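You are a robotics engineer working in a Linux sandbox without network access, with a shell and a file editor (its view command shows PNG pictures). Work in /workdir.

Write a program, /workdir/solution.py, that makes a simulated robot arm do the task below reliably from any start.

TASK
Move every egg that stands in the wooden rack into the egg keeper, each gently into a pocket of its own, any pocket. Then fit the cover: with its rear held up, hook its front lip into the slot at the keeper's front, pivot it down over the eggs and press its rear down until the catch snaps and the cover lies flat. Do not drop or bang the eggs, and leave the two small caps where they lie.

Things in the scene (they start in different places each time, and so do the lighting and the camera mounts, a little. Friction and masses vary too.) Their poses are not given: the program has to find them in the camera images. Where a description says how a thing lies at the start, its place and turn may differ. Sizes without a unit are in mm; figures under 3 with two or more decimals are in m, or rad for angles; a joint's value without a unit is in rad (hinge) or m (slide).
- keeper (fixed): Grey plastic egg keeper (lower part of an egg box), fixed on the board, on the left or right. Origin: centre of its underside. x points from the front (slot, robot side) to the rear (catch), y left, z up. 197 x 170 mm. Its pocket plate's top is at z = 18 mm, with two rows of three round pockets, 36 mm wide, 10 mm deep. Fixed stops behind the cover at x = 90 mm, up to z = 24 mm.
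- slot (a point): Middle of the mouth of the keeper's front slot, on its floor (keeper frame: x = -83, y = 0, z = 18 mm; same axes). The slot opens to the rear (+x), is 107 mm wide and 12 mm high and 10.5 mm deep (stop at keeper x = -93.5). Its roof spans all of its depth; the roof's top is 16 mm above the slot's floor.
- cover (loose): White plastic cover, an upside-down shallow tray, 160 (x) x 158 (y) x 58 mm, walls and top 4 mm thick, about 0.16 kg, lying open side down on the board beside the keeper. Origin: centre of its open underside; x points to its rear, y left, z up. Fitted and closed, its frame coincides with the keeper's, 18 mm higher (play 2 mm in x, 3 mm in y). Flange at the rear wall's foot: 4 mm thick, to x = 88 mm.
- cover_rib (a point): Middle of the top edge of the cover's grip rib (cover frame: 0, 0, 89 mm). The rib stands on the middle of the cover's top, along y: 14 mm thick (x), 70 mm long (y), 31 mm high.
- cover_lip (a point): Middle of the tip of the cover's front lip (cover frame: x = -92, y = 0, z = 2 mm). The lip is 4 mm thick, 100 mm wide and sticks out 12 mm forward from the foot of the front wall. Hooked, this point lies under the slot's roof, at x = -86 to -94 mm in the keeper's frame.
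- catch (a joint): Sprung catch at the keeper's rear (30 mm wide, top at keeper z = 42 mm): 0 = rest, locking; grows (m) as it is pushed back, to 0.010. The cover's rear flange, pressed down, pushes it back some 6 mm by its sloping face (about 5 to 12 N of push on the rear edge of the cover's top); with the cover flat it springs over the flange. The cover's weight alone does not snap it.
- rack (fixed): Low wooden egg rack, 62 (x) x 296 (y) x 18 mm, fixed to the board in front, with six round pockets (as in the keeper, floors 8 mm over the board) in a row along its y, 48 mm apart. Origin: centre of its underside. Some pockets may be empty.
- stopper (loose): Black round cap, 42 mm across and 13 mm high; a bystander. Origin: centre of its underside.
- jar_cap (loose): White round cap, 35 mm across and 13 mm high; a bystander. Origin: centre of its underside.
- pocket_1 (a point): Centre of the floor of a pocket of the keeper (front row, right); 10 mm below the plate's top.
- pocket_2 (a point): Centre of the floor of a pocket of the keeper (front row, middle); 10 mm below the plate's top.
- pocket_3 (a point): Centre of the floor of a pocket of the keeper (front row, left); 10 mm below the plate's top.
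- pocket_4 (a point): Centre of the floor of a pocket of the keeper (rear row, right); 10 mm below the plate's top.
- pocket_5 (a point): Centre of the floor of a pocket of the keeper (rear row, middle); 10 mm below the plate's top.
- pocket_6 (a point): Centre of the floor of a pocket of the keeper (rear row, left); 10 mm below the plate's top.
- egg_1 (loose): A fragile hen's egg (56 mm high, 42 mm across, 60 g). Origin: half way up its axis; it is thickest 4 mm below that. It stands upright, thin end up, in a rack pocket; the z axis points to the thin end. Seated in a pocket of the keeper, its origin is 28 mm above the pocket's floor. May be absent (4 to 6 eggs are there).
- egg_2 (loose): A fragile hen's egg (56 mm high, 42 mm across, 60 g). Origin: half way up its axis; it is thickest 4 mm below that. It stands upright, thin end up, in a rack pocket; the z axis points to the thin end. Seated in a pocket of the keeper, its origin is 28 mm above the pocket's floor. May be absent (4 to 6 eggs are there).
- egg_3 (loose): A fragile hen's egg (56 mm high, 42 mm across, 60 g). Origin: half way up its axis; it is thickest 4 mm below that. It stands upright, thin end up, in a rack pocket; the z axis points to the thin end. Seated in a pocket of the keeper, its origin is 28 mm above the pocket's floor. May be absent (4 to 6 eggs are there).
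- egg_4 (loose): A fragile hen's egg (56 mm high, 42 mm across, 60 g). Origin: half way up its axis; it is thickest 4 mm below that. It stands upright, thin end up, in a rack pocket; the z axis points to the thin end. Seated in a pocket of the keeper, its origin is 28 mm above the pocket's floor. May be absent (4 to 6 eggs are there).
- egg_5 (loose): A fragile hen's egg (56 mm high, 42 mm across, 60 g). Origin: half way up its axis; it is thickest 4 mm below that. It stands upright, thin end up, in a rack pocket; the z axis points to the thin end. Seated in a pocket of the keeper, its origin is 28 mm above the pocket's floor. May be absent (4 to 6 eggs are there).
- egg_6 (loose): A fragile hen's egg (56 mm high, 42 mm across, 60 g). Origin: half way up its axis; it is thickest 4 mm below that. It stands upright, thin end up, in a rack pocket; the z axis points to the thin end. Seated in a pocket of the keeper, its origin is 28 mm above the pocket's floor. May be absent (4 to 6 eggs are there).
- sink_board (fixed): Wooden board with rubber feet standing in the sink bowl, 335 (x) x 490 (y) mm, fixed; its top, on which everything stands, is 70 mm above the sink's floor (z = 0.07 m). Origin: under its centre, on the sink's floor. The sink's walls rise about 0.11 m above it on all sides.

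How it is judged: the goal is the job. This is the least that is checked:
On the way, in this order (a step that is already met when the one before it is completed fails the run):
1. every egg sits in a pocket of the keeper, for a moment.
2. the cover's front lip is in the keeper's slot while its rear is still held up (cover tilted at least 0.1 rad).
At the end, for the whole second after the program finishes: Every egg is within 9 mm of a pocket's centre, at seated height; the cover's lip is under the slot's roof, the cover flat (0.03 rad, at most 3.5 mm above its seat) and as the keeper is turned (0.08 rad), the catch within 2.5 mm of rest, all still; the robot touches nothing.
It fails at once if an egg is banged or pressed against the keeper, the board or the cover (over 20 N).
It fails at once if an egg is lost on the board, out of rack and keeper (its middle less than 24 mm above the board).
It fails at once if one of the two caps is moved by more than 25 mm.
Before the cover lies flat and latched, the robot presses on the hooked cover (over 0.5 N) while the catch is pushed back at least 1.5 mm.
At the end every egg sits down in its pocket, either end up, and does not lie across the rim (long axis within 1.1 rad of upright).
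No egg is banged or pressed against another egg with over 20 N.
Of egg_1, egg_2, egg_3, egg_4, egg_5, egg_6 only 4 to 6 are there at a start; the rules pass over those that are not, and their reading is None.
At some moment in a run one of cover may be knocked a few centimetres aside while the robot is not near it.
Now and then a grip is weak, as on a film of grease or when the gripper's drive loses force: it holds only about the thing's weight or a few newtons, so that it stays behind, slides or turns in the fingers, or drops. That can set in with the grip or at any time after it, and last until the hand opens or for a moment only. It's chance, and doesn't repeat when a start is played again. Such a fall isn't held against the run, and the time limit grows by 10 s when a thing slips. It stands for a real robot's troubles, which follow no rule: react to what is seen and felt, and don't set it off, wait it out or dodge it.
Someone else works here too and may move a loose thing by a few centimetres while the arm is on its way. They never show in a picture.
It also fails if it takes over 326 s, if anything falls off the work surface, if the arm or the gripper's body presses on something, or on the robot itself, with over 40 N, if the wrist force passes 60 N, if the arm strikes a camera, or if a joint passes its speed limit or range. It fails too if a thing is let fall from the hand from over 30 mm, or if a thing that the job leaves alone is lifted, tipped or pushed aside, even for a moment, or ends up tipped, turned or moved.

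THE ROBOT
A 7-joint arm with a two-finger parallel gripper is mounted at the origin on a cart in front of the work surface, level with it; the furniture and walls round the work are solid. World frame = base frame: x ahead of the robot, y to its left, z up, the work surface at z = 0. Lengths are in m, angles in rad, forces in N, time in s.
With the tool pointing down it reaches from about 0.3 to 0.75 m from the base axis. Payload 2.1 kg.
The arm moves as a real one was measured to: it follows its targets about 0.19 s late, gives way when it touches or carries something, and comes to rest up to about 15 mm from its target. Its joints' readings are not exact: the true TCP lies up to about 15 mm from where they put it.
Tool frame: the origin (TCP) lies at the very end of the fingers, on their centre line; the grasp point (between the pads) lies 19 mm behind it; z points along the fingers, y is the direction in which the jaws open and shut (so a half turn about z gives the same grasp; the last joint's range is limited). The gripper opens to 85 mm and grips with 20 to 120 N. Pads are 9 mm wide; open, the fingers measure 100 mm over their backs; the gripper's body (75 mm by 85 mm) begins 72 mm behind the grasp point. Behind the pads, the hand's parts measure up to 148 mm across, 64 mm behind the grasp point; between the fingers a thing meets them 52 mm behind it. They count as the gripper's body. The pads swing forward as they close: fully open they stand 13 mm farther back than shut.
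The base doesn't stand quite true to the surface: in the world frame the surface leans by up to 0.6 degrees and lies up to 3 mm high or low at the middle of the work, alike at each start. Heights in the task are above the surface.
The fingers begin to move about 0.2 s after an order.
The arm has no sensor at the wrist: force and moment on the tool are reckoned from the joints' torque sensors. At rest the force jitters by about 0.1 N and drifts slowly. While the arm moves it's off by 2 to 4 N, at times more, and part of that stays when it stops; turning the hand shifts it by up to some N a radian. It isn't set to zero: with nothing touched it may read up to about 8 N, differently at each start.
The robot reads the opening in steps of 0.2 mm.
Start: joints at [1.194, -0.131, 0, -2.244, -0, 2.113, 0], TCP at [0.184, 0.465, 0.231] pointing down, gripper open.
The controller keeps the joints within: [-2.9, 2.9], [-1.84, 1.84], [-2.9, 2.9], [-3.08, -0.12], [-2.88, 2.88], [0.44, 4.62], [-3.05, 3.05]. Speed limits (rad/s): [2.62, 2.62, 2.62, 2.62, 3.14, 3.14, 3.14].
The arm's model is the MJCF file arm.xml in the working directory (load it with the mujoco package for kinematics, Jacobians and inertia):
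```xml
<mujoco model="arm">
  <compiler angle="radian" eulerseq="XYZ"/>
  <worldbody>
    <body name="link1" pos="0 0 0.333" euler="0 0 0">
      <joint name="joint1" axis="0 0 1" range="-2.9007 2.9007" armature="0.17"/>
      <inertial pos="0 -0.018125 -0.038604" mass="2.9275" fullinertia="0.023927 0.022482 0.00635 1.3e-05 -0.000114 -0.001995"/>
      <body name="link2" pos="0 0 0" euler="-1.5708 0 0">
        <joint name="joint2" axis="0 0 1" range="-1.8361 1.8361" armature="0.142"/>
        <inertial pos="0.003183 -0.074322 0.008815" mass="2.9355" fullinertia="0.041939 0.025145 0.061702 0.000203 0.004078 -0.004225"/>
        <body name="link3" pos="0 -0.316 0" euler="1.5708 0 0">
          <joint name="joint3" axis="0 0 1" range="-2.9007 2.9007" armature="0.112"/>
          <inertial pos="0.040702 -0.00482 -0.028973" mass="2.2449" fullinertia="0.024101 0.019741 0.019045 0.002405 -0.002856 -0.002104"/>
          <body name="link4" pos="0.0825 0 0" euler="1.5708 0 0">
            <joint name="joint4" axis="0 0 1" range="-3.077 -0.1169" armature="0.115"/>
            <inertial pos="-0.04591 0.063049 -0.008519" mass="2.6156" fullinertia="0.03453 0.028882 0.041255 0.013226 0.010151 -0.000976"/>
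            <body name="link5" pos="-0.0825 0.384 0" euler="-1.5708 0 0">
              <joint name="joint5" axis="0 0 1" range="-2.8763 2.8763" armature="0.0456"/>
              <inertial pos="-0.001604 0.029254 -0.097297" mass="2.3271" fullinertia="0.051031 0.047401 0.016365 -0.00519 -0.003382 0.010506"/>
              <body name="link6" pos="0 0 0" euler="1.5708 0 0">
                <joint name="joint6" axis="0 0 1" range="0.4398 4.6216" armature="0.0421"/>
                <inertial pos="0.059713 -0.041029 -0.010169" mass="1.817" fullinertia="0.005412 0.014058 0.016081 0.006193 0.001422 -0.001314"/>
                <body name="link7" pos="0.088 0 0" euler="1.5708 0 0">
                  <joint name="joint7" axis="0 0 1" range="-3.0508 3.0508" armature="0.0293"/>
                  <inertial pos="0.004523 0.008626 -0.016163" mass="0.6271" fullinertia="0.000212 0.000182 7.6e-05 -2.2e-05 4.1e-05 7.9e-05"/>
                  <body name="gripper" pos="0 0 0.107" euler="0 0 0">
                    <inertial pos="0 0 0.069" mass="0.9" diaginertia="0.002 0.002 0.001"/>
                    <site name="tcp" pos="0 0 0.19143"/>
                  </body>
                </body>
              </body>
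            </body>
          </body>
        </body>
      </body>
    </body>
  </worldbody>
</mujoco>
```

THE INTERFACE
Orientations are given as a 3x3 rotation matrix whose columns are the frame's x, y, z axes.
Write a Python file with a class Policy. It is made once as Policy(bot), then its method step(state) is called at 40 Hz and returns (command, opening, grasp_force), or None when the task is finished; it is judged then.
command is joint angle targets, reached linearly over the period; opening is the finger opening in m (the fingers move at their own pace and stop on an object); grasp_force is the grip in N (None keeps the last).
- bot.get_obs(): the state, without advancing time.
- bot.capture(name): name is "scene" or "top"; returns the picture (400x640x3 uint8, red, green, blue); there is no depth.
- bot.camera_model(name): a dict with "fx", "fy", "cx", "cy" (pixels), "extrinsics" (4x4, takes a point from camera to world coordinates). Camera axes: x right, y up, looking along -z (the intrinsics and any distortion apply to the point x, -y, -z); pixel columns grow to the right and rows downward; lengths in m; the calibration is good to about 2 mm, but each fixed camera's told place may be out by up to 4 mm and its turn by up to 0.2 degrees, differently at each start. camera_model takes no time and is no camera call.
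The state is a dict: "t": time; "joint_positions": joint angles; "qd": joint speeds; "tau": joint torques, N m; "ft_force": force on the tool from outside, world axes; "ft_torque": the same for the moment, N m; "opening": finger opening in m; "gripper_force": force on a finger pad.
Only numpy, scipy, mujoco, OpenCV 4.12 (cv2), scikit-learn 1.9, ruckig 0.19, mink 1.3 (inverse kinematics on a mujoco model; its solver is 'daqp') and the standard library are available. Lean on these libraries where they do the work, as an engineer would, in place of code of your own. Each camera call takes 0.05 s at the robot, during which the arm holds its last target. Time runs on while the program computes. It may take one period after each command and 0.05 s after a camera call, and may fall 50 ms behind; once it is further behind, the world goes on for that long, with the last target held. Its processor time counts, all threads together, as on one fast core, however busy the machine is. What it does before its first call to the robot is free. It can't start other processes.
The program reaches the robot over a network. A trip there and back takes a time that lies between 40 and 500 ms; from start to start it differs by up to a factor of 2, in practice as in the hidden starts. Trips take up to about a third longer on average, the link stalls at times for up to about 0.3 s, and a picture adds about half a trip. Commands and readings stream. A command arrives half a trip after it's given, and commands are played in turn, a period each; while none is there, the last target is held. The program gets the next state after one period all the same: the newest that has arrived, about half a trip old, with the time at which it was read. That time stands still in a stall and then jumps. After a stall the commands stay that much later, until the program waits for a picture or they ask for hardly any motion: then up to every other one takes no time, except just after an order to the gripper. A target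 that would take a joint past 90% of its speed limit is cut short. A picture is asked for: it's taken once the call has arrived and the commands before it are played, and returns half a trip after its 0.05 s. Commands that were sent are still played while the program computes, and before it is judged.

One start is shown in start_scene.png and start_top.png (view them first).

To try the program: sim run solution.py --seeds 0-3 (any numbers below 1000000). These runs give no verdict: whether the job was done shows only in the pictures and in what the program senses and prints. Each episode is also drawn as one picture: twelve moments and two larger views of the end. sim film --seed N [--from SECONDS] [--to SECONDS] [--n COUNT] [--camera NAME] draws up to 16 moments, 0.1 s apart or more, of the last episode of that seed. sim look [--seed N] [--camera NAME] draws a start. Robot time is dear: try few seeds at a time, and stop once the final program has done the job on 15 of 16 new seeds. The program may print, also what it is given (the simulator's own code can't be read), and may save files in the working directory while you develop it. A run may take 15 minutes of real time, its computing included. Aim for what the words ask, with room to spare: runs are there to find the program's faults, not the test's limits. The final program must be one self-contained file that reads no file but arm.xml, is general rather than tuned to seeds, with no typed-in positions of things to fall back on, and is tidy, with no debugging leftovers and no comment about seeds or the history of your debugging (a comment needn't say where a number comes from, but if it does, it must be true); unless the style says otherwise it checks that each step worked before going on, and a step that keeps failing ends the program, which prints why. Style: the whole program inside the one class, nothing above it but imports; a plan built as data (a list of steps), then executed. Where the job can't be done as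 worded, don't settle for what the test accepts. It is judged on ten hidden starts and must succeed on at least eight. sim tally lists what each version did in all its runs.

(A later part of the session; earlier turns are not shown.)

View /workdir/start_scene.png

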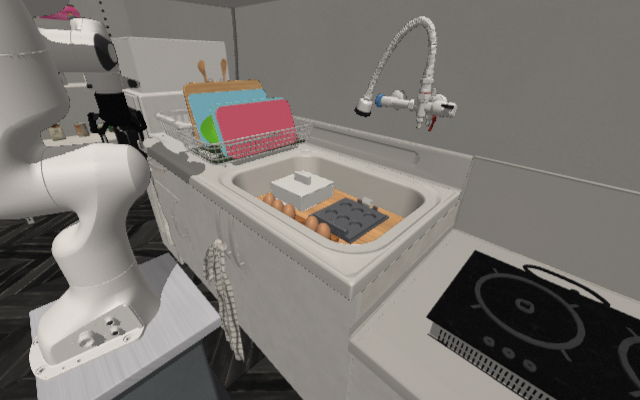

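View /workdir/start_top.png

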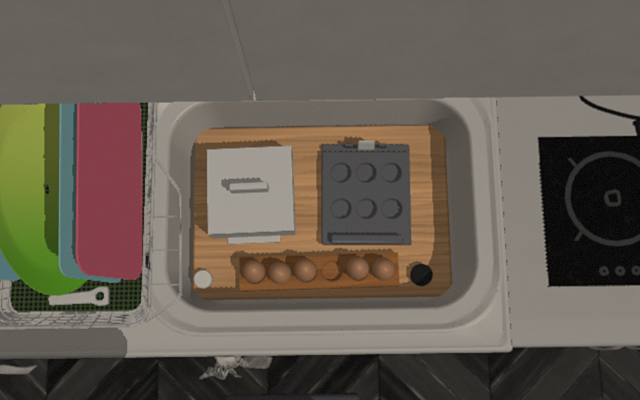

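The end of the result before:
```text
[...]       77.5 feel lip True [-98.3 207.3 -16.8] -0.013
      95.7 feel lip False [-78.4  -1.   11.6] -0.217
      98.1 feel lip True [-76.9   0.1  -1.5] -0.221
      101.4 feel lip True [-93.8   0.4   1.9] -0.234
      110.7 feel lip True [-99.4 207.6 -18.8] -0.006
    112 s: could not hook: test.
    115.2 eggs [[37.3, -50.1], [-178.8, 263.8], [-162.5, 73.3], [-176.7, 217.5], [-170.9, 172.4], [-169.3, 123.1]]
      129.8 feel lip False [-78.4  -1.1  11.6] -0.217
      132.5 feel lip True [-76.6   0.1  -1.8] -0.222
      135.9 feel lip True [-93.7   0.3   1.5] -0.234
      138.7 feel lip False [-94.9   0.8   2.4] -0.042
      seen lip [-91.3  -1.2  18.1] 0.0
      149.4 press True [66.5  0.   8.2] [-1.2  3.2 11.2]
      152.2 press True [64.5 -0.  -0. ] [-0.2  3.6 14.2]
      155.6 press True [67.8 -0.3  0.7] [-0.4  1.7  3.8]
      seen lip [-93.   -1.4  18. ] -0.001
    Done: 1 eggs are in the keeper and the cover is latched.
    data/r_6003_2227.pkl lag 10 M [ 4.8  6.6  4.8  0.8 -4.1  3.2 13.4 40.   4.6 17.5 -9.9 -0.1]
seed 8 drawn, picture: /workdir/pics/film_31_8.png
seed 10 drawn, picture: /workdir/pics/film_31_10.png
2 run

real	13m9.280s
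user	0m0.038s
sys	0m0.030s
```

View /workdir/pics/film_31_8.png

```bash
cd /workdir; sed -n 1,470p solution.py; awk 'length>110{print FILENAME": "FNR": "length}' solution.py
```

```bash
cd /workdir; sed -n '471,$p' solution.py
```

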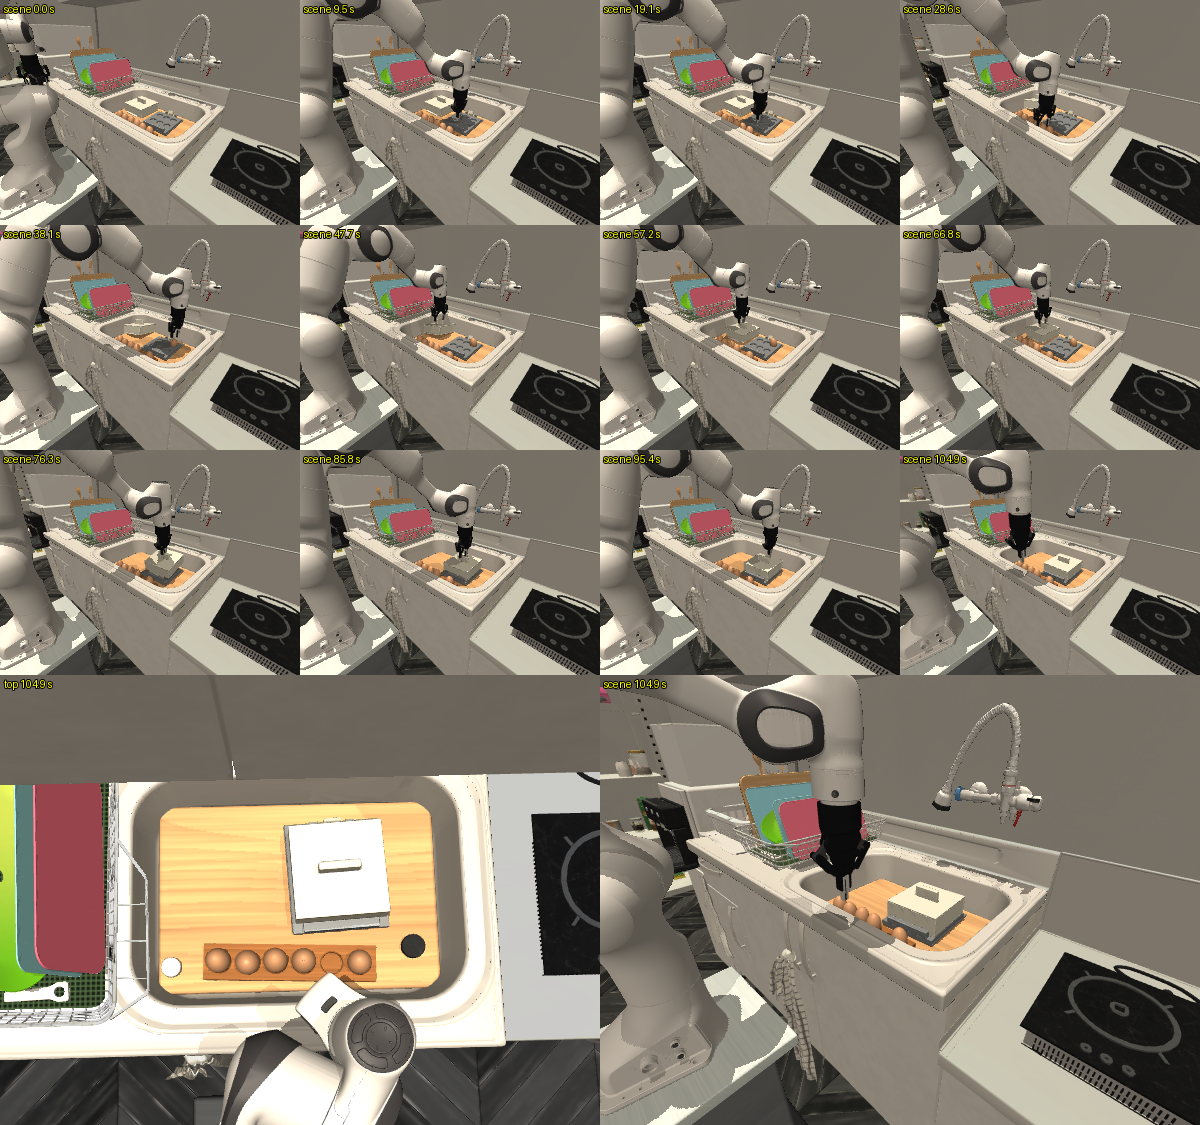

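```text
import itertools
from collections import deque

import cv2
import mink
import mujoco
import numpy as np
from ruckig import InputParameter, OutputParameter, Result, Ruckig, Synchronization
from scipy.optimize import least_squares
from scipy.spatial.transform import Rotation


class Policy:
    """Moves the eggs from the rack into the keeper, then hooks and latches the cover.

    Things are located with the top camera. Touching the fixed keeper ties the camera's
    coordinates to the arm's own. Steps and motions are generators that yield once per
    control period; a step that goes wrong raises Policy.Failed and is tried again.
    A hand pose is (x, y, z, yaw, pitch, roll); zero angles point the fingers down with
    the jaws along x, and a positive pitch leans the hand away from the robot.
    """

    class Failed(Exception):
        """A step did not work."""

    DT = 0.025
    UP = np.array([0.0, 0.0, 1.0, 0.0, 0.0, 0.0])
    HAND_DOWN = np.array([[0.0, 1.0, 0.0], [1.0, 0.0, 0.0], [0.0, 0.0, -1.0]])

    # The arm acts as a spring and damper, in its joints and at its flange, with dry friction.
    JOINT_SPRING = np.diag([40.0, 30, 50, 25, 35, 25, 10])
    JOINT_DAMPER = np.diag([4.0, 6, 5, 5, 3, 2, 1])
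    FLANGE_SPRING = np.diag([400.0, 400, 400, 15, 15, 15])
    FLANGE_DAMPER = np.diag([37.0, 37, 37, 2, 2, 2])
    FRICTION = np.array([0.75, 1.18, 0.63, 0.91, 1.1, 0.62, 0.4])
    TORQUE_BIAS = np.array([-0.12, -0.59, 0.07, 0.26, -0.12, 0.13, 0.05])

    # The arm's readings less camera coordinates are taken to be bilinear over the board:
    # rows x, y, z; columns 1, x, y and xy, counted from MID_REACH.
    MID_REACH = np.array([0.52, 0.0])
    USUAL_ERROR = np.array([[0.0, 0.01, 0.005, 0.0], [0.0, 0.003, 0.013, 0.04], [0.003, 0.017, -0.01, 0.0]])
    ERROR_SPREAD = np.array([0.015, 0.01, 0.01, 0.01] * 3)

    # Lengths in m. Boxes are (x range, y range, z range) in the thing's own frame.
    BOARD_Z = 0.07
    RIM_Z = 0.18
    TRAVEL_Z = 0.18             # the fingertips' height at which a held egg clears everything
    KEEPER_BOX = ((-0.0965, 0.0965), (-0.084, 0.084), (0, 0.018))       # as the camera sees it
    KEEPER_POCKETS = [(x, y, 0.008) for x in (0.0397, -0.0303) for y in (-0.048, 0, 0.048)]
    PLATE_Z = 0.018
    SLOT_X = -0.083
    SLOT_BOX = ((-0.098, -0.083), (-0.065, 0.065), (0, 0.034))
    CATCH_BOX = ((0.08, 0.1), (-0.015, 0.015), (0, 0.042))
    RACK_BOX = ((-0.031, 0.031), (-0.148, 0.148), (0, 0.018))
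    RACK_POCKETS = [(0, y, 0.008) for y in 0.048 * (np.arange(6) - 2.5)]
    COVER_BOX = ((-0.08, 0.08), (-0.079, 0.079), (0, 0.058))
    RIB_BOX = ((-0.007, 0.007), (-0.035, 0.035), (0, 0.089))
    COVER_TOP = 0.058
    LIP = np.array([-0.092, 0, 0])                  # the underside of the lip's tip
    RIB_GRIP = np.array([0, 0, 0.063])              # the fingertips when they hold the rib
    LIP_CLEAR_X = -0.077        # the lip misses the slot's roof, the front wall misses the eggs
    HOOK_TILT = 0.22
    EGG_WAIST = 0.024           # height of an egg's thickest part
    EGG_RADIUS = 0.021
    EGG_GRIP = 0.009            # how far the fingertips reach below the waist
    FINGER = 0.0065             # thickness of a fingertip
    POCKET_PLAY = 0.0113        # travel of the shut fingers from a pocket's centre to its wall
    # Half sizes of the hand, opened for an egg, at heights over its tips: (x, y, z).
    HAND_SECTIONS = [(0.036, 0.0045, 0.004), (0.036, 0.0045, 0.03), (0.05, 0.014, 0.045),
                     (0.072, 0.02, 0.083), (0.043, 0.038, 0.091), (0.05, 0.05, 0.2)]

    def __init__(self, bot):
        cv2.setNumThreads(1)
        self.model = mujoco.MjModel.from_xml_path("arm.xml")
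        self.data = mujoco.MjData(self.model)
        self.ik = mink.Configuration(self.model)
        self.reach_task = mink.FrameTask("tcp", "site", 1.0, 0.5)
        self.elbow_task = mink.PostureTask(self.model, [0, 0, 0.3, 0, 0, 0, 0])
        self.elbow_task.set_target(np.zeros(7))
        self.ruckig = Ruckig(6, self.DT)
        self.path, self.path_out = InputParameter(6), OutputParameter(6)
        self.path.synchronization = Synchronization.Phase

        self.bot = bot
        self.state = bot.get_obs()
        q = np.array(self.state["joint_positions"])
        self.ik.update(q)
        self.path.current_position = self.pose_of(q)
        self.references = deque([q] * 48, maxlen=48)
        self.lag = 11                   # periods from a command to the reading that shows it
        self.trim = np.zeros(7)
        self.load = 0.0                 # weight in the hand, N
        self.touching = False
        self.forces = deque([self.state["ft_force"]] * 8, maxlen=8)
        self.opening, self.grip_force = 0.085, 20.0
        self.reset_calibration()

        self.image = self.camera = self.tints = None
        self.board = self.keeper = self.rack = self.cover_rest = None
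        self.eggs, self.egg_count = [], 0
        self.program = self.run()

    def step(self, state):
        self.state = state
        self.forces.append(state["ft_force"])
        if next(self.program, "finished") == "finished":
            return None
        return self.servo(), self.opening, self.grip_force

    # ------------------------------------------------------------------ arm control

    @staticmethod
    def turn(angles):
        return Rotation.from_euler("ZYX", angles).as_matrix()

    def pose_of(self, q):
        self.data.qpos[:] = q
        mujoco.mj_kinematics(self.model, self.data)
        tcp = self.data.site("tcp")
        turn = Rotation.from_matrix(tcp.xmat.reshape(3, 3) @ self.HAND_DOWN.T)
        return np.r_[tcp.xpos, turn.as_euler("ZYX")]

    def error_terms(self, pose):
        x, y = pose[:2] - self.MID_REACH
        return np.array([1.0, x, y, x * y])

    def arm_error(self, pose):
        """What the arm's readings add to a pose in camera coordinates."""
        return np.r_[self.error_map @ self.error_terms(pose), 0, 0, 0]

    def goal(self):
        """The pose that the hand is being led through now, in camera coordinates."""
        pose = np.array(self.path.current_position)
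        return pose - self.arm_error(pose)

    def hand(self):
        """The pose that the hand was last read to have, in camera coordinates."""
        pose = self.pose_of(self.state["joint_positions"])
        return pose - self.arm_error(pose)

    def servo(self):
        """Joint targets that make the soft, sticky arm follow the path."""
        pose = np.array(self.path.current_position)
        turn = mink.SO3.from_matrix(self.turn(pose[3:]) @ self.HAND_DOWN)
        self.reach_task.set_target(mink.SE3.from_rotation_and_translation(turn, pose[:3]))
        for _ in range(2):
            tasks = [self.reach_task, self.elbow_task]
            self.ik.integrate_inplace(mink.solve_ik(self.ik, tasks, 1.0, "daqp", 1e-6), 1.0)
        self.references.appendleft(self.ik.q)
        past = np.array(self.references)
        speed = (past[0] - past[1]) / self.DT
        acceleration = (past[0] - 2 * past[1] + past[2]) / self.DT ** 2

        self.data.qpos[:] = past[0]
        mujoco.mj_forward(self.model, self.data)
        jac, inertial = np.zeros((6, 7)), np.zeros(7)
        mujoco.mj_jacBody(self.model, self.data, jac[:3], jac[3:], self.model.body("gripper").id)
        mujoco.mj_mulM(self.model, self.data, inertial, acceleration)
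        spring = self.JOINT_SPRING + jac.T @ self.FLANGE_SPRING @ jac
        damper = self.JOINT_DAMPER + jac.T @ self.FLANGE_DAMPER @ jac

        # Readings are compared with the reference of one network trip ago. Fast motion shows
        # how long that is; only slow, free motion is corrected by feedback.
        q = self.state["joint_positions"]
        speeds = np.abs(np.diff(past, axis=0)).max(axis=1) / self.DT
        error = np.zeros(7)
        if not self.touching:
            if speeds[self.lag] > 0.3:
                self.lag += np.sign(np.linalg.norm(past[:-2] - q, axis=1).argmin() - self.lag)
            if speeds[:self.lag + 2].max() < 0.15:
                error = past[self.lag] - q
            self.trim = 0.99 * self.trim + self.DT * np.clip(spring @ error, -0.3, 0.3)
        heading = np.clip(speed / 0.003 + np.clip(error / 0.0008, -0.95, 0.95), -1, 1)
        torque = (inertial + damper @ speed + self.TORQUE_BIAS + self.FRICTION * heading
                  + self.load * jac[2] + self.trim)
        return past[0] + np.linalg.solve(spring, torque)

    def move(self, pose, speed=0.3, blend=0.0, until=None):
        """Leads the hand to a pose, or within `blend` of it. True if `until` stopped it."""
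        self.path.target_position = pose + self.arm_error(pose)
        self.path.max_velocity = [speed] * 3 + [min(1.0, 8 * speed)] * 3
        self.path.max_acceleration = [0.6] * 3 + [2.0] * 3
        self.path.max_jerk = [4.0] * 3 + [12.0] * 3
        while True:
            result = self.ruckig.update(self.path, self.path_out)
            self.path_out.pass_to_input(self.path)
            yield
            if until and until():
                self.path.current_velocity = self.path.current_acceleration = [0.0] * 6
                return True
            if result != Result.Working or np.linalg.norm(self.goal()[:3] - pose[:3]) < blend:
                return False

    def wait(self, seconds):
        for _ in range(round(seconds / self.DT)):
            yield

    def catch_up(self):
        """Waits until the readings show the effect of the last command."""
        yield from self.wait((self.lag + 4) * self.DT)

    def settle(self, tolerance=0.0008):
        """Waits, for a limited time, until the hand is at its goal."""
        yield from self.catch_up()
        for _ in range(60):
            if np.abs(self.hand() - self.goal())[:3].max() < tolerance:
                return
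            yield

    def feel(self, pose, force=3.0, speed=0.015):
        """Creeps towards a pose. Returns the hand's pose where it was resisted, else None."""
        direction = (pose - self.goal())[:3]
        direction /= np.linalg.norm(direction)
        unloaded = np.mean(self.forces, axis=0)

        def resisted(share=1.0):
            return ((unloaded - list(self.forces)[-3:]) @ direction).min() > share * force

        self.touching = True
        while True:
            stopped = yield from self.move(pose, speed, until=resisted)
            yield from self.catch_up()
            if resisted(0.7):
                return self.hand()
            if not stopped:
                return None

    def leave(self, pose, speed=0.08, blend=0.0):
        """Moves out of contact."""
        yield from self.move(pose, speed, blend)
        self.touching = False

    def set_fingers(self, opening):
        """Moves the fingers gently, and waits until they have stopped."""
        start = self.state["opening"]
        for self.opening in np.linspace(start, opening, int(abs(opening - start) / 0.045 / self.DT) + 2):
            yield
        yield from self.catch_up()
        yield from self.wait(0.25)

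    def grip(self, name, opening, weight):
        self.touching = True
        yield from self.set_fingers(opening)
        self.check_grip(name)
        if self.state["gripper_force"] < 0.4 * self.grip_force:
            raise self.Failed(f"the grip on the {name} is weak")
        self.load = weight

    def check_grip(self, name):
        if self.state["opening"] < self.opening + 0.004:
            raise self.Failed(f"the {name} is not in the fingers")

    def release(self, opening):
        self.load = 0.0
        yield from self.set_fingers(opening)

    # ------------------------------------------------------------------ geometry and vision

    def place(self, frame, points):
        """World coordinates of points given in a frame (x, y, z, yaw, pitch, roll)."""
        return np.asarray(points) @ self.turn(frame[3:]).T + frame[:3]

    def local(self, frame, points):
        """Coordinates in a frame of points given in the world."""
        return (np.asarray(points) - frame[:3]) @ self.turn(frame[3:])

    def pose_at(self, frame, *point):
        """The pose that is turned as the frame is, at a point given in that frame."""
        return np.r_[self.place(frame, point), frame[3:]]

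    @staticmethod
    def project(camera, points):
        to_world = np.asarray(camera["extrinsics"])
        x, y, z = np.moveaxis((points - to_world[:3, 3]) @ to_world[:3, :3], -1, 0)
        return np.stack([camera["cx"] - camera["fx"] * x / z, camera["cy"] + camera["fy"] * y / z], -1)

    @staticmethod
    def unproject(camera, pixels, height):
        to_world = np.asarray(camera["extrinsics"])
        u, v = np.asarray(pixels, float).T
        rays = np.stack([(u - camera["cx"]) / camera["fx"], (camera["cy"] - v) / camera["fy"],
                         -np.ones_like(u)], -1) @ to_world[:3, :3].T
        return to_world[:3, 3] + rays * (height - to_world[2, 3]) / rays[..., 2:]

    @staticmethod
    def tint(image):
        """Two colour ratios that shadows leave alone: warmth, and how far from yellow."""
        red, green, blue = np.moveaxis(np.log(np.maximum(image, 0) + 2), -1, 0)
        return np.stack([red - blue, 2 * (red + blue - 2 * green)], -1)

    def take_picture(self):
        self.image = self.bot.capture("top").astype(np.float32)
        self.camera = self.bot.camera_model("top")

    def over_board(self, points, margin=0.0):
        low, high = self.board[:, :2]
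        return np.all((points[..., :2] > low - margin) & (points[..., :2] < high + margin), axis=-1)

    def plan_view(self, height, cell):
        """The picture resampled on a level grid over the board, and the grid's points."""
        low, high = self.board
        grid = np.stack(np.meshgrid(np.arange(low[0] - 0.04, high[0] + 0.04, cell),
                                    np.arange(low[1] - 0.04, high[1] + 0.04, cell), [height],
                                    indexing="ij"), -1)[:, :, 0]
        pixels = self.project(self.camera, grid).astype(np.float32)
        return cv2.remap(self.image, pixels, None, cv2.INTER_LINEAR), grid

    @staticmethod
    def search(score, grid, box, turns):
        """The frame in which a box best covers high scores and has low ones round it."""
        cell = grid[1, 0, 0] - grid[0, 0, 0]
        half = np.ptp(box[:2], axis=1) / 2
        reach = int(np.hypot(*half) / cell) + 6
        cells = np.moveaxis(np.mgrid[-reach:reach + 1, -reach:reach + 1], 0, -1) * cell
        padded = np.pad(score.astype(np.float32), reach)
        found = []
        for yaw in np.arange(-turns, turns, 0.03):
            local = cells @ [[np.cos(yaw), -np.sin(yaw)], [np.sin(yaw), np.cos(yaw)]]
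            outside = (np.abs(local) - half).max(axis=-1)
            pattern = np.select([outside < -0.008, outside < 0, outside < 0.008], [0.2, 1, -1], 0)
            match = cv2.matchTemplate(padded, pattern.astype(np.float32), cv2.TM_CCORR)
            _, best, _, (column, row) = cv2.minMaxLoc(match)
            found.append((best, *grid[row, column, :2], yaw))
        return max(found)[1:]

    @staticmethod
    def edge_points(channel, contrast):
        """Sub-pixel points where a channel passes half way between its nearby extremes."""
        window = np.ones((5, 5))
        high, low = cv2.dilate(channel, window), cv2.erode(channel, window)
        level = channel - (high + low) / 2
        points = []
        for du, dv in (1, 0), (0, 1):
            after = np.roll(level, (-dv, -du), (0, 1))
            v, u = np.nonzero((level * after < 0) & (high - low > contrast))
            share = level[v, u] / (level[v, u] - after[v, u])
            points.append(np.c_[u + share * du, v + share * dv])
        return np.vstack(points)

    def outline(self, camera, frame, box):
        corners = self.project(camera, self.place(frame, list(itertools.product(*box))))
        return corners[cv2.convexHull(corners.astype(np.float32), returnPoints=False)[:, 0]]

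    def outline_distance(self, camera, frame, box, pixels):
        """Signed distance, in pixels, to the outline that a box has in a camera's picture."""
        hull = self.outline(camera, frame, box)
        sides = np.roll(hull, -1, axis=0) - hull
        normals = sides[:, ::-1] * [1, -1] / np.linalg.norm(sides, axis=1, keepdims=True)
        return (pixels @ normals.T - (normals * hull).sum(axis=1)).max(axis=1)

    def fit(self, guess, box, edges):
        """Refines a frame's x, y and yaw so that the box's outline lies on the edge points.

        Also returns the share of the outline that was seen.
        """
        def framed(values):
            return np.r_[values[:2], guess[2], values[2], guess[4:]]

        def misfit(values, pixels):
            return self.outline_distance(self.camera, framed(values), box, pixels)

        values = np.take(guess, [0, 1, 3])
        for gate in 4.0, 2.0, 1.0:
            near = edges[np.abs(misfit(values, edges)) < gate]
            if len(near) < 50:
                return framed(values), 0.0
            values = least_squares(misfit, values, args=(near,), loss="cauchy", f_scale=0.4,
                                   x_scale=[0.001, 0.001, 0.01]).x
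        outline = self.outline(self.camera, framed(values), box)
        return framed(values), len(near) / np.abs(outline - np.roll(outline, 1, axis=0)).sum()

    def find_fixtures(self):
        """Locates the board, the keeper and the rack, and learns the colours of things."""
        red, green, blue = np.moveaxis(self.image, -1, 0)
        wood = (red > 1.4 * blue) & (red > green) & (green > 1.1 * blue)
        wood = cv2.morphologyEx(wood.astype(np.uint8), cv2.MORPH_OPEN, np.ones((2, 2)))
        contours, _ = cv2.findContours(wood, cv2.RETR_EXTERNAL, cv2.CHAIN_APPROX_NONE)
        rim = self.unproject(self.camera, max(contours, key=cv2.contourArea)[:, 0], self.BOARD_Z)
        self.board = np.percentile(rim, [3, 97], axis=0)

        view, grid = self.plan_view(self.BOARD_Z + self.PLATE_Z, 0.002)
        tint = self.tint(view)
        warmth = tint[..., 0]
        on_board = self.over_board(grid)
        grey = on_board & (warmth < 0.3)
        board_tint = np.median(tint[on_board & ~grey], axis=0)
        dark = grey & (view[..., 2] < np.percentile(view[grey, 2], 30) * 1.3)
        red_wood = warmth > board_tint[0] + 0.13

        x, y, yaw = self.search(grey + dark * 1.0 - 1, grid, self.KEEPER_BOX, 0.4)
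        self.keeper, keeper_seen = self.fit([x, y, self.BOARD_Z, yaw, 0, 0], self.KEEPER_BOX,
                                            self.edge_points(red - blue, 15))
        x, y, yaw = self.search(red_wood * 2.0 - 1, grid, self.RACK_BOX, 0.4)
        self.rack, rack_seen = self.fit([x, y, self.BOARD_Z, yaw, 0, 0], self.RACK_BOX,
                                        self.edge_points(self.tint(self.image)[..., 0], 0.15))
        if min(keeper_seen, rack_seen) < 0.6:
            raise self.Failed("the keeper or the rack was not found in the picture")

        pockets = self.place(self.rack, self.RACK_POCKETS)[:, :2]
        in_pocket = np.linalg.norm(grid[..., None, :2] - pockets, axis=-1).min(axis=-1) < 0.014
        self.tints = np.array([np.median(tint[in_pocket & ~red_wood], axis=0), board_tint,
                               np.median(tint[on_board & red_wood], axis=0),
                               np.median(tint[dark], axis=0), np.median(tint[grey & ~dark], axis=0)])

    def find_eggs(self):
        """Every egg as (centre, the way its thin end points if it is lying, else None)."""
        view, grid = self.plan_view(self.BOARD_Z + 0.008 + self.EGG_WAIST, 0.001)
        tint = self.tint(cv2.GaussianBlur(view, (0, 0), 1.2))
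        shell = np.linalg.norm(tint[..., None, :] - self.tints, axis=-1).argmin(axis=-1) == 0
        contours, _ = cv2.findContours(shell.astype(np.uint8), cv2.RETR_CCOMP, cv2.CHAIN_APPROX_NONE)
        glints = [contour for contour in contours if cv2.contourArea(contour) < 250]
        shell = cv2.drawContours(shell.astype(np.uint8), glints, -1, 1, cv2.FILLED)
        shell = cv2.morphologyEx(shell, cv2.MORPH_OPEN, cv2.getStructuringElement(cv2.MORPH_ELLIPSE, (15, 15)))
        depth = cv2.distanceTransform(shell, cv2.DIST_L2, cv2.DIST_MASK_PRECISE)
        cores = []
        while depth.max() > 14:
            row, column = np.unravel_index(depth.argmax(), depth.shape)
            cores.append(grid[row, column])
            cv2.circle(depth, (int(column), int(row)), 30, 0, cv2.FILLED)
        points = grid[shell > 0]
        distances = np.linalg.norm(points[:, None] - np.reshape(cores, (-1, 3)), axis=-1)
        eggs = []
        for distance in distances.T:
            own = points[(distance == distances.min(axis=1)) & (distance < 0.036)]
            spread, axes = np.linalg.eigh(np.cov(own[:, :2].T))
            centre = own.mean(axis=0)
            skew = np.mean(((own - centre)[:, :2] @ axes[:, 1]) ** 3)
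            eggs.append((centre, axes[:, 1] * np.copysign(1, skew) if spread[1] > 1.45 * spread[0] else None))
        return eggs

    def find_cover(self, height, pitch=0.0):
        """The cover's frame, and whether its top was seen to lie as assumed.

        If not, the frame is a rough one, in the middle of the cover's bright top.
        """
        top = (*self.COVER_BOX[:2], (self.COVER_TOP,))
        view, grid = self.plan_view(height + self.COVER_TOP, 0.002)
        blue, grey = view[..., 2], self.tint(view)[..., 0] < 0.3
        ground = self.unproject(self.camera, self.project(self.camera, grid.reshape(-1, 3)), self.BOARD_Z)
        on_board = self.over_board(ground.reshape(grid.shape), margin=-0.005)
        off_keeper = np.abs(self.local(self.keeper, grid)[..., 1]) > self.KEEPER_BOX[1][1]
        if np.sum(grey & on_board & off_keeper) * 0.002 ** 2 > 0.009:
            grey &= off_keeper
        bright = grey & (blue > 0.8 * np.percentile(blue[grey & on_board], 70))
        edges = self.edge_points(np.ascontiguousarray(self.image[..., 2]), 15)
        guesses = []
        for score in 2.0 * (bright & self.over_board(grid, margin=0.03)) - 1, (2.0 * grey - 1) * on_board:
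            x, y, yaw = self.search(score, grid, top, 0.8)
            frame = np.array([x, y, height + self.COVER_TOP, yaw, pitch, 0])
            guesses.append(self.pose_at(frame, 0, 0, -self.COVER_TOP))
        cover, seen = max((self.fit(guess, top, edges) for guess in guesses), key=lambda fit: fit[1])
        if seen > 0.72:
            return cover, True
        if np.mean(bright[self.box_distance(guesses[0], self.COVER_BOX, grid - [0, 0, 0.03]) < 0]) < 0.5:
            raise self.Failed("the cover was not found in the picture")
        return guesses[0], False

    def cover_has_moved(self, cover, before):
        """Whether wood and plastic have changed places round the cover since a scene picture."""
        pictures = np.array([before, self.bot.capture("scene")], np.float32)
        warmth = self.tint(pictures)[..., 0]
        changed = (np.abs(warmth[1] - warmth[0]) > 0.35) & (pictures[..., 0].min(axis=0) > 45)
        pixels = np.argwhere(cv2.erode(changed.astype(np.uint8), np.ones((2, 2))))[:, ::-1]
        distances = self.outline_distance(self.bot.camera_model("scene"), cover, self.COVER_BOX, pixels)
        return np.count_nonzero(distances < 10) > 8

    # ------------------------------------------------------------------ the plan

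    def make_plan(self):
        """The job as a list of (what, action, tries)."""
solution.py: 413: 111
solution.py: 668: 112
solution.py: 670: 115
solution.py: 674: 120
solution.py: 680: 119
```

```text
        egg = ("move an egg", self.move_egg, 4)
        return [("go to the sink", self.go_to_sink, 1),
                ("touch the keeper", self.touch_keeper, 2),
                egg,
                ("touch the rack's near end", lambda: self.touch_rack(min), 2),
                *[egg] * (self.egg_count - 2),
                ("touch the rack's far end", lambda: self.touch_rack(max), 2),
                egg,
                ("hook the cover", self.hook_cover, 4),
                ("latch the cover", self.latch_cover, 3)]

    def run(self):
        if not (yield from self.attempt("survey the board", self.survey, 3)):
            return
        for planned in self.make_plan():
            if not (yield from self.attempt(*planned, recover=self.let_go_and_look)):
                return
        print(f"Done: {self.egg_count} eggs are in the keeper and the cover is latched.")

    def attempt(self, what, action, tries, recover=tuple):
        for _ in range(tries):
            try:
                yield from action()
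                return True
            except self.Failed as reason:
                print(f"{self.state['t']:.0f} s: could not {what}: {reason}.")
                yield from recover()
        print(f"Giving up: could not {what} in {tries} tries.")
        return False

    # ------------------------------------------------------------------ looking

    def survey(self):
        yield from self.wait(0.1)
        self.take_picture()
        self.find_fixtures()
        self.cover_rest, _ = self.find_cover(self.BOARD_Z)
        self.eggs = self.find_eggs()
        self.egg_count = len(self.eggs)
        if not 4 <= self.egg_count <= 6:
            raise self.Failed(f"{self.egg_count} eggs were seen")

    def go_to_sink(self):
        """Swings round on a tight arc, clear of what stands on the counter."""
        start = self.goal()
        for bearing in np.arctan2(start[1], start[0]) * np.array([0.85, 0.5, 0.15]):
            pose = np.array([0.36 * np.cos(bearing), 0.36 * np.sin(bearing), 0.33, -bearing, 0, 0])
            yield from self.move(pose, blend=0.08)

    def rise(self, height=TRAVEL_Z):
        pose = self.goal()
        pose[2] = max(pose[2], height)
        yield from self.leave(pose, 0.15, blend=0.015)

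    def look(self):
        """Draws the arm back over the sink's rim and takes a picture of the board."""
        yield from self.rise(self.RIM_Z + 0.03)
        y = np.clip(self.goal()[1], -0.15, 0.0)
        yield from self.move(np.array([self.board[0, 0] - 0.085, y, self.RIM_Z + 0.07, 0, 0, 0]))
        self.take_picture()
        self.eggs = self.find_eggs()

    def let_go_and_look(self):
        """Steps fail with nothing held aloft; whatever is between the fingers is left behind."""
        if self.opening > 0:
            yield from self.release(max(self.opening, 0.054))
        yield from self.look()

    # ------------------------------------------------------------------ calibration by touch

    def reset_calibration(self):
        self.error_map = self.USUAL_ERROR.copy()
        self.error_covariance = np.diag(self.ERROR_SPREAD ** 2)

    def correct(self, frame, axis, felt, expected, noise=0.0005):
        """Kalman update of the error map from a felt pose's known coordinate in a frame."""
        if felt is None:
            raise self.Failed("nothing was felt where something should be")
        row = np.kron(self.turn(frame[3:])[:, axis], self.error_terms(felt))
        variance = row @ self.error_covariance @ row + noise ** 2
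        surprise = self.local(frame, felt[:3])[axis] - expected
        if abs(surprise) > 3 * np.sqrt(variance) + 0.002:
            print(f"Ignoring a touch {1000 * surprise:.0f} mm from where it was expected.")
            return
        gain = self.error_covariance @ row / variance
        self.error_map += gain.reshape(3, -1) * surprise
        self.error_covariance -= np.outer(gain, row @ self.error_covariance)

    def feel_pocket(self, frame, floor, sidesteps):
        """Feels a pocket's floor and wall with shut fingers."""
        def at(x, y, z):
            return self.pose_at(frame, *np.add(floor, [x, y, z]))

        def probe(start, end):
            yield from self.leave(start)
            yield from self.settle(0.002)
            return (yield from self.feel(end))

        for y in sidesteps:
            felt = yield from probe(at(0.002, y, 0.017), at(0.002, y, -0.016))
            if felt is not None and felt[2] < at(0, 0, 0.0055)[2]:
                break
        else:
            raise self.Failed("the fingers found no pocket")
        self.correct(frame, 2, felt, floor[2])
        sides = []
        for side in 1, -1:
            felt = yield from probe(at(0, y, 0.003), at(0, y + side * 0.04, 0.003))
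            if felt is None:
                raise self.Failed("the pocket's wall was not felt")
            sides.append(felt)
            y = self.local(frame, felt[:3])[1] - floor[1] - 0.016
        self.correct(frame, 1, np.mean(sides, axis=0), floor[1])
        felt = yield from probe(at(0.002, 0, 0.003), at(0.035, 0, 0.003))
        self.correct(frame, 0, felt, floor[0] + self.POCKET_PLAY)
        yield from self.leave(at(0.002, 0, 0.003))
        yield from self.rise()

    def touch_keeper(self):
        """Feels the keeper's plate and slot, which places the hand well enough to feel a pocket."""
        def at(x, y, z):
            return self.pose_at(self.keeper, x, y, self.PLATE_Z + z)

        self.reset_calibration()
        self.opening = 0.0
        land = np.mean(self.KEEPER_POCKETS[1:3] + self.KEEPER_POCKETS[4:], axis=0)[:2]
        yield from self.move(at(*land, 0.12), blend=0.02)
        yield from self.move(at(*land, 0.025), 0.15)
        yield from self.settle(0.002)
        self.correct(self.keeper, 2, (yield from self.feel(at(*land, -0.028))), self.PLATE_Z)
        yield from self.leave(at(*land, 0.007))
        yield from self.move(at(-0.052, 0, 0.007), 0.1)
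        yield from self.settle(0.002)
        felt = yield from self.feel(at(-0.108, 0, 0.007))
        self.correct(self.keeper, 0, felt, self.SLOT_X + self.FINGER, noise=0.001)
        yield from self.feel_pocket(self.keeper, self.KEEPER_POCKETS[4], (0, 0.012, -0.012))

    def touch_rack(self, choose):
        """Feels the empty rack pocket that is nearest to (min) or farthest from (max) the keeper."""
        def from_keeper(floor):
            return abs(self.place(self.rack, floor)[1] - self.keeper[1])

        empty = self.empty_pockets(self.rack, self.RACK_POCKETS, [centre for centre, _ in self.eggs])
        if not empty:
            raise self.Failed("no pocket of the rack is empty")
        floor = choose(empty, key=from_keeper)
        self.opening = 0.0
        yield from self.move(self.pose_at(self.rack, *floor[:2], 0.13), blend=0.02)
        yield from self.move(self.pose_at(self.rack, *floor[:2], 0.06), 0.15, blend=0.01)
        yield from self.feel_pocket(self.rack, floor, (0,))

    # ------------------------------------------------------------------ eggs

    def empty_pockets(self, frame, floors, centres):
        centres = self.local(frame, np.reshape(centres, (-1, 3)))[:, :2]
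        return [floor for floor in floors if np.all(np.linalg.norm(centres - floor[:2], axis=1) > 0.036)]

    def loose_eggs(self):
        """The eggs of the last picture that do not sit in a pocket of the keeper."""
        floors = self.place(self.keeper, self.KEEPER_POCKETS)
        return [(centre, lying) for centre, lying in self.eggs
                if lying is not None or np.linalg.norm((floors - centre)[:, :2], axis=1).min() > 0.007]

    def seated_count(self):
        return len(self.eggs) - len(self.loose_eggs())

    def move_egg(self):
        """Brings one more egg into the keeper; those nearest to it go first, to the rear row."""
        seated = self.seated_count()
        if seated == self.egg_count:
            return
        pick, place = self.choose_egg_move()
        yield from self.pick_egg(pick)
        yield from self.place_egg(place)
        yield from self.look()
        if self.seated_count() <= seated:
            raise self.Failed("the egg does not sit in its pocket")

    def choose_egg_move(self):
        """The hand's turn and the egg's waist, as one pose, for picking and for placing."""
        loose = sorted(self.loose_eggs(), key=lambda egg: (egg[1] is None, abs(egg[0][1] - self.keeper[1])))
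        for centre, lying in loose:
            others = [other for other, _ in self.eggs if other is not centre]
            places = [self.pose_at(self.keeper, *floor) + self.EGG_WAIST * self.UP
                      for floor in self.empty_pockets(self.keeper, self.KEEPER_POCKETS, others)]
            if lying is None and places:
                # Close to the sink's front wall the hand leans away from it.
                lean = np.clip((0.058 - (centre[0] - self.board[0, 0])) / 0.075, 0, 0.28)
                return np.r_[centre, self.rack[3], lean, 0], places[0]
            if lying is not None and (move := self.righting_move(centre, lying, places, others)):
                return move
        raise self.Failed("a fallen egg is out of reach" if loose else "an egg is out of sight")

    def righting_move(self, centre, thin_end, places, others):
        """Stands a fallen egg up: the hand takes it rolled one way and places it rolled the other."""
        cover, _ = self.find_cover(self.BOARD_Z)
        supports = [(self.keeper, self.KEEPER_BOX), (self.rack, self.RACK_BOX), (cover, self.COVER_BOX)]
        solids = supports + [(self.keeper, self.SLOT_BOX), (self.keeper, self.CATCH_BOX), (cover, self.RIB_BOX)]
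        under = centre * [1, 1, 0] + [0, 0, self.BOARD_Z + 0.001]
        height = max([box[2][1] for frame, box in supports if self.box_distance(frame, box, under) < 0], default=0)
        floors = np.r_[self.place(self.keeper, self.KEEPER_POCKETS), self.place(self.rack, self.RACK_POCKETS)]
        if np.linalg.norm((floors - centre)[:, :2], axis=1).min() < 0.012:
            height -= 0.005
        centre = self.unproject(self.camera, self.project(self.camera, centre), self.BOARD_Z + height + self.EGG_RADIUS)

        rolls = np.linspace(-0.8, 0.8, 9)
        across = (np.arctan2(-thin_end[0], thin_end[1]) + 2.4) % np.pi - 2.4
        picks = [np.r_[centre, across + skew, 0, roll] for skew in (0, -0.3, 0.3) for roll in rolls]
        places = [np.r_[place[:5], roll] for place in places for roll in rolls]
        picks, places = ([pose for pose in poses if self.hand_fits(pose, solids, others)] for poses in (picks, places))

        def merit(move):
            pick, place = move
            swing = place[5] - pick[5]
            thin_end_up = swing * (thin_end @ self.turn(pick[3:])[:2, 1]) > 0
            leans_outwards = np.sign(swing) * self.local(self.keeper, place[:3])[1] > 0.02
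            return (2 * min(abs(swing), 1.4) + 0.5 * thin_end_up - 0.7 * leans_outwards
                    - abs(pick[3] - across) - 0.1 * place[5] ** 2)

        moves = [move for move in itertools.product(picks, places) if abs(move[1][5] - move[0][5]) > 0.7]
        return max(moves, key=merit, default=None)

    def box_distance(self, frame, box, points):
        low, high = np.transpose(box)
        points = self.local(frame, points)
        return np.maximum(low - points, points - high).max(axis=-1)

    def hand_fits(self, waist, solids, eggs):
        """Whether the hand can reach round an egg's waist, along its own axis, without a collision."""
        corners = np.array([(i * x, j * y, z - self.EGG_GRIP + back) for x, y, z in self.HAND_SECTIONS
                            for i in (-1, -0.8, 0, 0.8, 1) for j in (-1, 0, 1) for back in (0, 0.012, 0.024)
                            if i or z > 0.08])
        points = self.place(waist, corners)
        in_sink = self.over_board(points, margin=0.015)
        wrist = self.place(waist, [0, 0, 0.29])
        return (np.all(points[:, 2] > np.where(in_sink, self.BOARD_Z + 0.008, self.RIM_Z + 0.005))
                and all(self.box_distance(*solid, points).min() > 0.001 for solid in solids)
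                and all(np.linalg.norm((points - egg) / [1, 1, 1.45], axis=1).min() > 0.023 for egg in eggs)
                and np.all(wrist[:2] < self.board[1, :2] - [0.03, 0.07])        # tap and dish rack
                and np.hypot(*wrist[:2]) > np.hypot(*waist[:2]) - 0.12)         # wrist singularity

    def pick_egg(self, waist):
        self.opening, self.grip_force = 0.058, 25.0
        above = self.pose_at(waist, 0, 0, 0.032)
        yield from self.move(np.r_[above[:2], self.RIM_Z + 0.03, above[3:]], blend=0.03)
        yield from self.move(above, 0.2)
        yield from self.settle(0.0015)
        yield from self.move(self.pose_at(waist, 0, 0, -self.EGG_GRIP), 0.05)
        yield from self.settle()
        yield from self.grip("egg", 0.022, weight=0.6)
        yield from self.leave(self.goal() + 0.02 * self.UP, 0.05, blend=0.005)
        yield from self.rise()

    def place_egg(self, waist):
        seat = self.pose_at(waist, 0, 0, -self.EGG_GRIP)
        yield from self.move(np.r_[seat[:2], self.TRAVEL_Z, self.keeper[3:]], 0.25, blend=0.015)
        if seat[5]:
            yield from self.move(np.r_[seat[:2], self.TRAVEL_Z, seat[3:]], 0.1)
        self.check_grip("egg")
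        # An egg that has slid hangs lower, and by its thinner part.
        margin = 0.02 + 6 * np.clip(0.039 - self.state["opening"], 0, 0.005)
        yield from self.move(seat + margin * self.UP, 0.12)
        yield from self.settle()
        self.check_grip("egg")
        yield from self.feel(seat - 0.002 * self.UP, speed=0.012)
        yield from self.release(0.054)
        yield from self.leave(self.pose_at(waist, 0, 0, 0.036), blend=0.015)

    # ------------------------------------------------------------------ cover

    def lip_at(self, x, y, z, tilt=HOOK_TILT):
        """The hand's pose that has the held cover's lip at keeper x and y, and z over the plate."""
        lip = self.pose_at(self.keeper, x, y, self.PLATE_Z + z) - [0, 0, 0, 0, tilt, 0]
        return self.pose_at(lip, *(self.RIB_GRIP - self.LIP))

    def lip_of(self, pose):
        """Where the held cover's lip is, over the keeper's plate, with the hand at a pose."""
        return self.local(self.keeper, self.place(pose, self.LIP - self.RIB_GRIP)) - [0, 0, self.PLATE_Z]

    def hook_cover(self):
        cover, flat = self.find_cover(self.BOARD_Z)
        if abs(self.local(self.keeper, cover[:3])[1]) < 0.15:
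            yield from self.lay_cover_flat(self.BOARD_Z + self.PLATE_Z + 0.015)
        elif not flat:
            yield from self.lay_cover_flat(self.BOARD_Z + 0.01)
        while self.seated_count() < self.egg_count:
            yield from self.move_egg()
        yield from self.grip_cover(self.BOARD_Z, opening=0.05, search=0.0)
        yield from self.leave(self.goal() + 0.1 * self.UP, blend=0.01)
        self.check_grip("cover")
        yield from self.move(self.lip_at(self.LIP_CLEAR_X, 0, 0.075), 0.15)
        yield from self.settle()
        try:
            floor = yield from self.lower_lip()
            x, y = yield from self.insert_lip(floor)
        except self.Failed:
            yield from self.put_cover_back()
            raise
        # Pivot about the lip until the rear rests on the catch.
        yield from self.move(self.lip_at(x, y, floor), 0.03)
        yield from self.feel(self.lip_at(x, y, floor, tilt=0.04), speed=0.012)
        yield from self.move(self.hand(), 0.03)
        yield from self.release(0.04)
        yield from self.look()
        self.check_cover_place(tilt=0.06)

    def grip_cover(self, height, opening, search):
        """Takes hold of the rib, looking again if the cover moves while the hand is on its way.

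        The fingers go down until they touch the cover, or to `search` below the usual grip.
        """
        self.opening, self.grip_force = opening, 60.0
        for looks_left in 2, 1, 0:
            cover, _ = self.find_cover(height)
            before = self.bot.capture("scene")
            yield from self.move(self.pose_at(cover, 0, 0, 0.15), blend=0.02)
            yield from self.move(self.pose_at(cover, 0, 0, 0.1), 0.15)
            yield from self.settle(0.0015)
            if not (looks_left and self.cover_has_moved(cover, before)):
                break
            yield from self.look()
        grip = self.pose_at(cover, *self.RIB_GRIP) - search * self.UP
        felt = yield from self.feel(grip, force=4.0, speed=0.025)
        yield from self.leave(grip if felt is None else felt + 0.006 * self.UP)
        yield from self.settle()
        yield from self.grip("cover", 0.002, weight=1.6)

    def lower_lip(self):
        """Lowers the tilted cover over the eggs. Returns the lip's height when it meets the plate."""
        for z, speed in (0.012, 0.022), (-0.012, 0.012):
            self.check_grip("cover")
            felt = yield from self.feel(self.lip_at(self.LIP_CLEAR_X, 0, z), force=2.5, speed=speed)
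            if felt is not None:
                break
            self.touching = False
            yield from self.settle()
        if felt is None or abs(self.lip_of(felt)[2] + 0.001) > 0.005:
            raise self.Failed("the cover did not come down on the keeper's plate")
        return self.lip_of(felt)[2]

    def insert_lip(self, floor):
        """Slides the lip forwards to the slot's stop. Returns its x and y there."""
        for y in 0, 0.003, -0.003:
            yield from self.leave(self.lip_at(self.LIP_CLEAR_X, y, floor + 0.002), 0.03)
            yield from self.settle()
            yield from self.feel(self.lip_at(-0.102, y, floor + 0.002), speed=0.012)
            self.check_grip("cover")
            x = self.lip_of(self.hand())[0]
            if x < -0.0885:
                return x, y
        raise self.Failed("the lip did not go into the slot")

    def put_cover_back(self):
        """Takes the held cover off the keeper and sets it down where it lay at the start."""
        self.check_grip("cover")
        x, y, z = self.lip_of(self.hand())
        if x < self.LIP_CLEAR_X - 0.002 and abs(y) < 0.01 and z < 0.008:
            yield from self.move(self.lip_at(x, y, z + 0.001), 0.03)
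            yield from self.move(self.lip_at(self.LIP_CLEAR_X, y, z + 0.001), 0.03)
        rest = self.pose_at(self.cover_rest, *self.RIB_GRIP)
        over_eggs = abs(y) < 0.17
        height = rest[2] + (0.12 if over_eggs else 0.05)
        yield from self.leave(np.r_[self.goal()[:2], height, self.goal()[3:]], 0.05, blend=0.005)
        yield from self.move(np.r_[rest[:2], height, rest[3:]], 0.15)
        self.check_grip("cover")
        yield from self.move(rest + 0.035 * self.UP, 0.08)
        yield from self.settle(0.002)
        self.grip_force = 20.0          # lets the cover turn flat between the pads as it lands
        yield from self.feel(rest - 0.01 * self.UP, force=6.0, speed=0.02)
        yield from self.release(0.05)

    def lay_cover_flat(self, height):
        """Fetches back a cover that lies on the keeper or has tipped over the board's edge."""
        yield from self.grip_cover(height, opening=0.068, search=0.03)
        yield from self.put_cover_back()
        yield from self.look()

    def check_cover_place(self, tilt):
        """Checks in the last picture that the cover lies on the keeper with its lip in the slot."""
        cover, sharp = self.find_cover(self.BOARD_Z + self.PLATE_Z - self.LIP[0] * tilt, -tilt)
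        x, y, _ = self.local(self.keeper, self.place(cover, self.LIP))
        if not (sharp and -0.097 < x < -0.0875 and abs(y) < 0.005 and abs(cover[3] - self.keeper[3]) < 0.06):
            raise self.Failed("the cover does not lie with its lip in the slot")

    def latch_cover(self):
        """Presses on the cover's rear, harder by stages, and feels whether it stays down."""
        def at(x, z):
            """Leaning back keeps the wrist away from the tap."""
            return self.pose_at(self.keeper, x, 0, self.PLATE_Z + self.COVER_TOP + z) - [0, 0, 0, 0, 0.12, 0]

        x = 0.068
        self.opening = 0.0
        yield from self.move(at(x, 0.06), blend=0.015)
        yield from self.move(at(x, 0.022), 0.1)
        yield from self.settle()
        # The loaded hand gives way rearwards, so the push is aimed a little forwards.
        for force in 10.0, 3.0, 3.0, 3.0:
            yield from self.feel(at(x - 0.018, -0.06), force)
            if self.hand()[2] < at(x, 0.002)[2]:
                break
        yield from self.leave(at(x, 0.016), 0.05)
        yield from self.settle(0.002)
        felt = yield from self.feel(at(x, -0.012), force=2.0, speed=0.012)
        if felt is None or felt[2] > at(x, 0.0035)[2]:
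            raise self.Failed("the cover's rear did not stay down")
        yield from self.look()
        self.check_cover_place(tilt=0.0)
```

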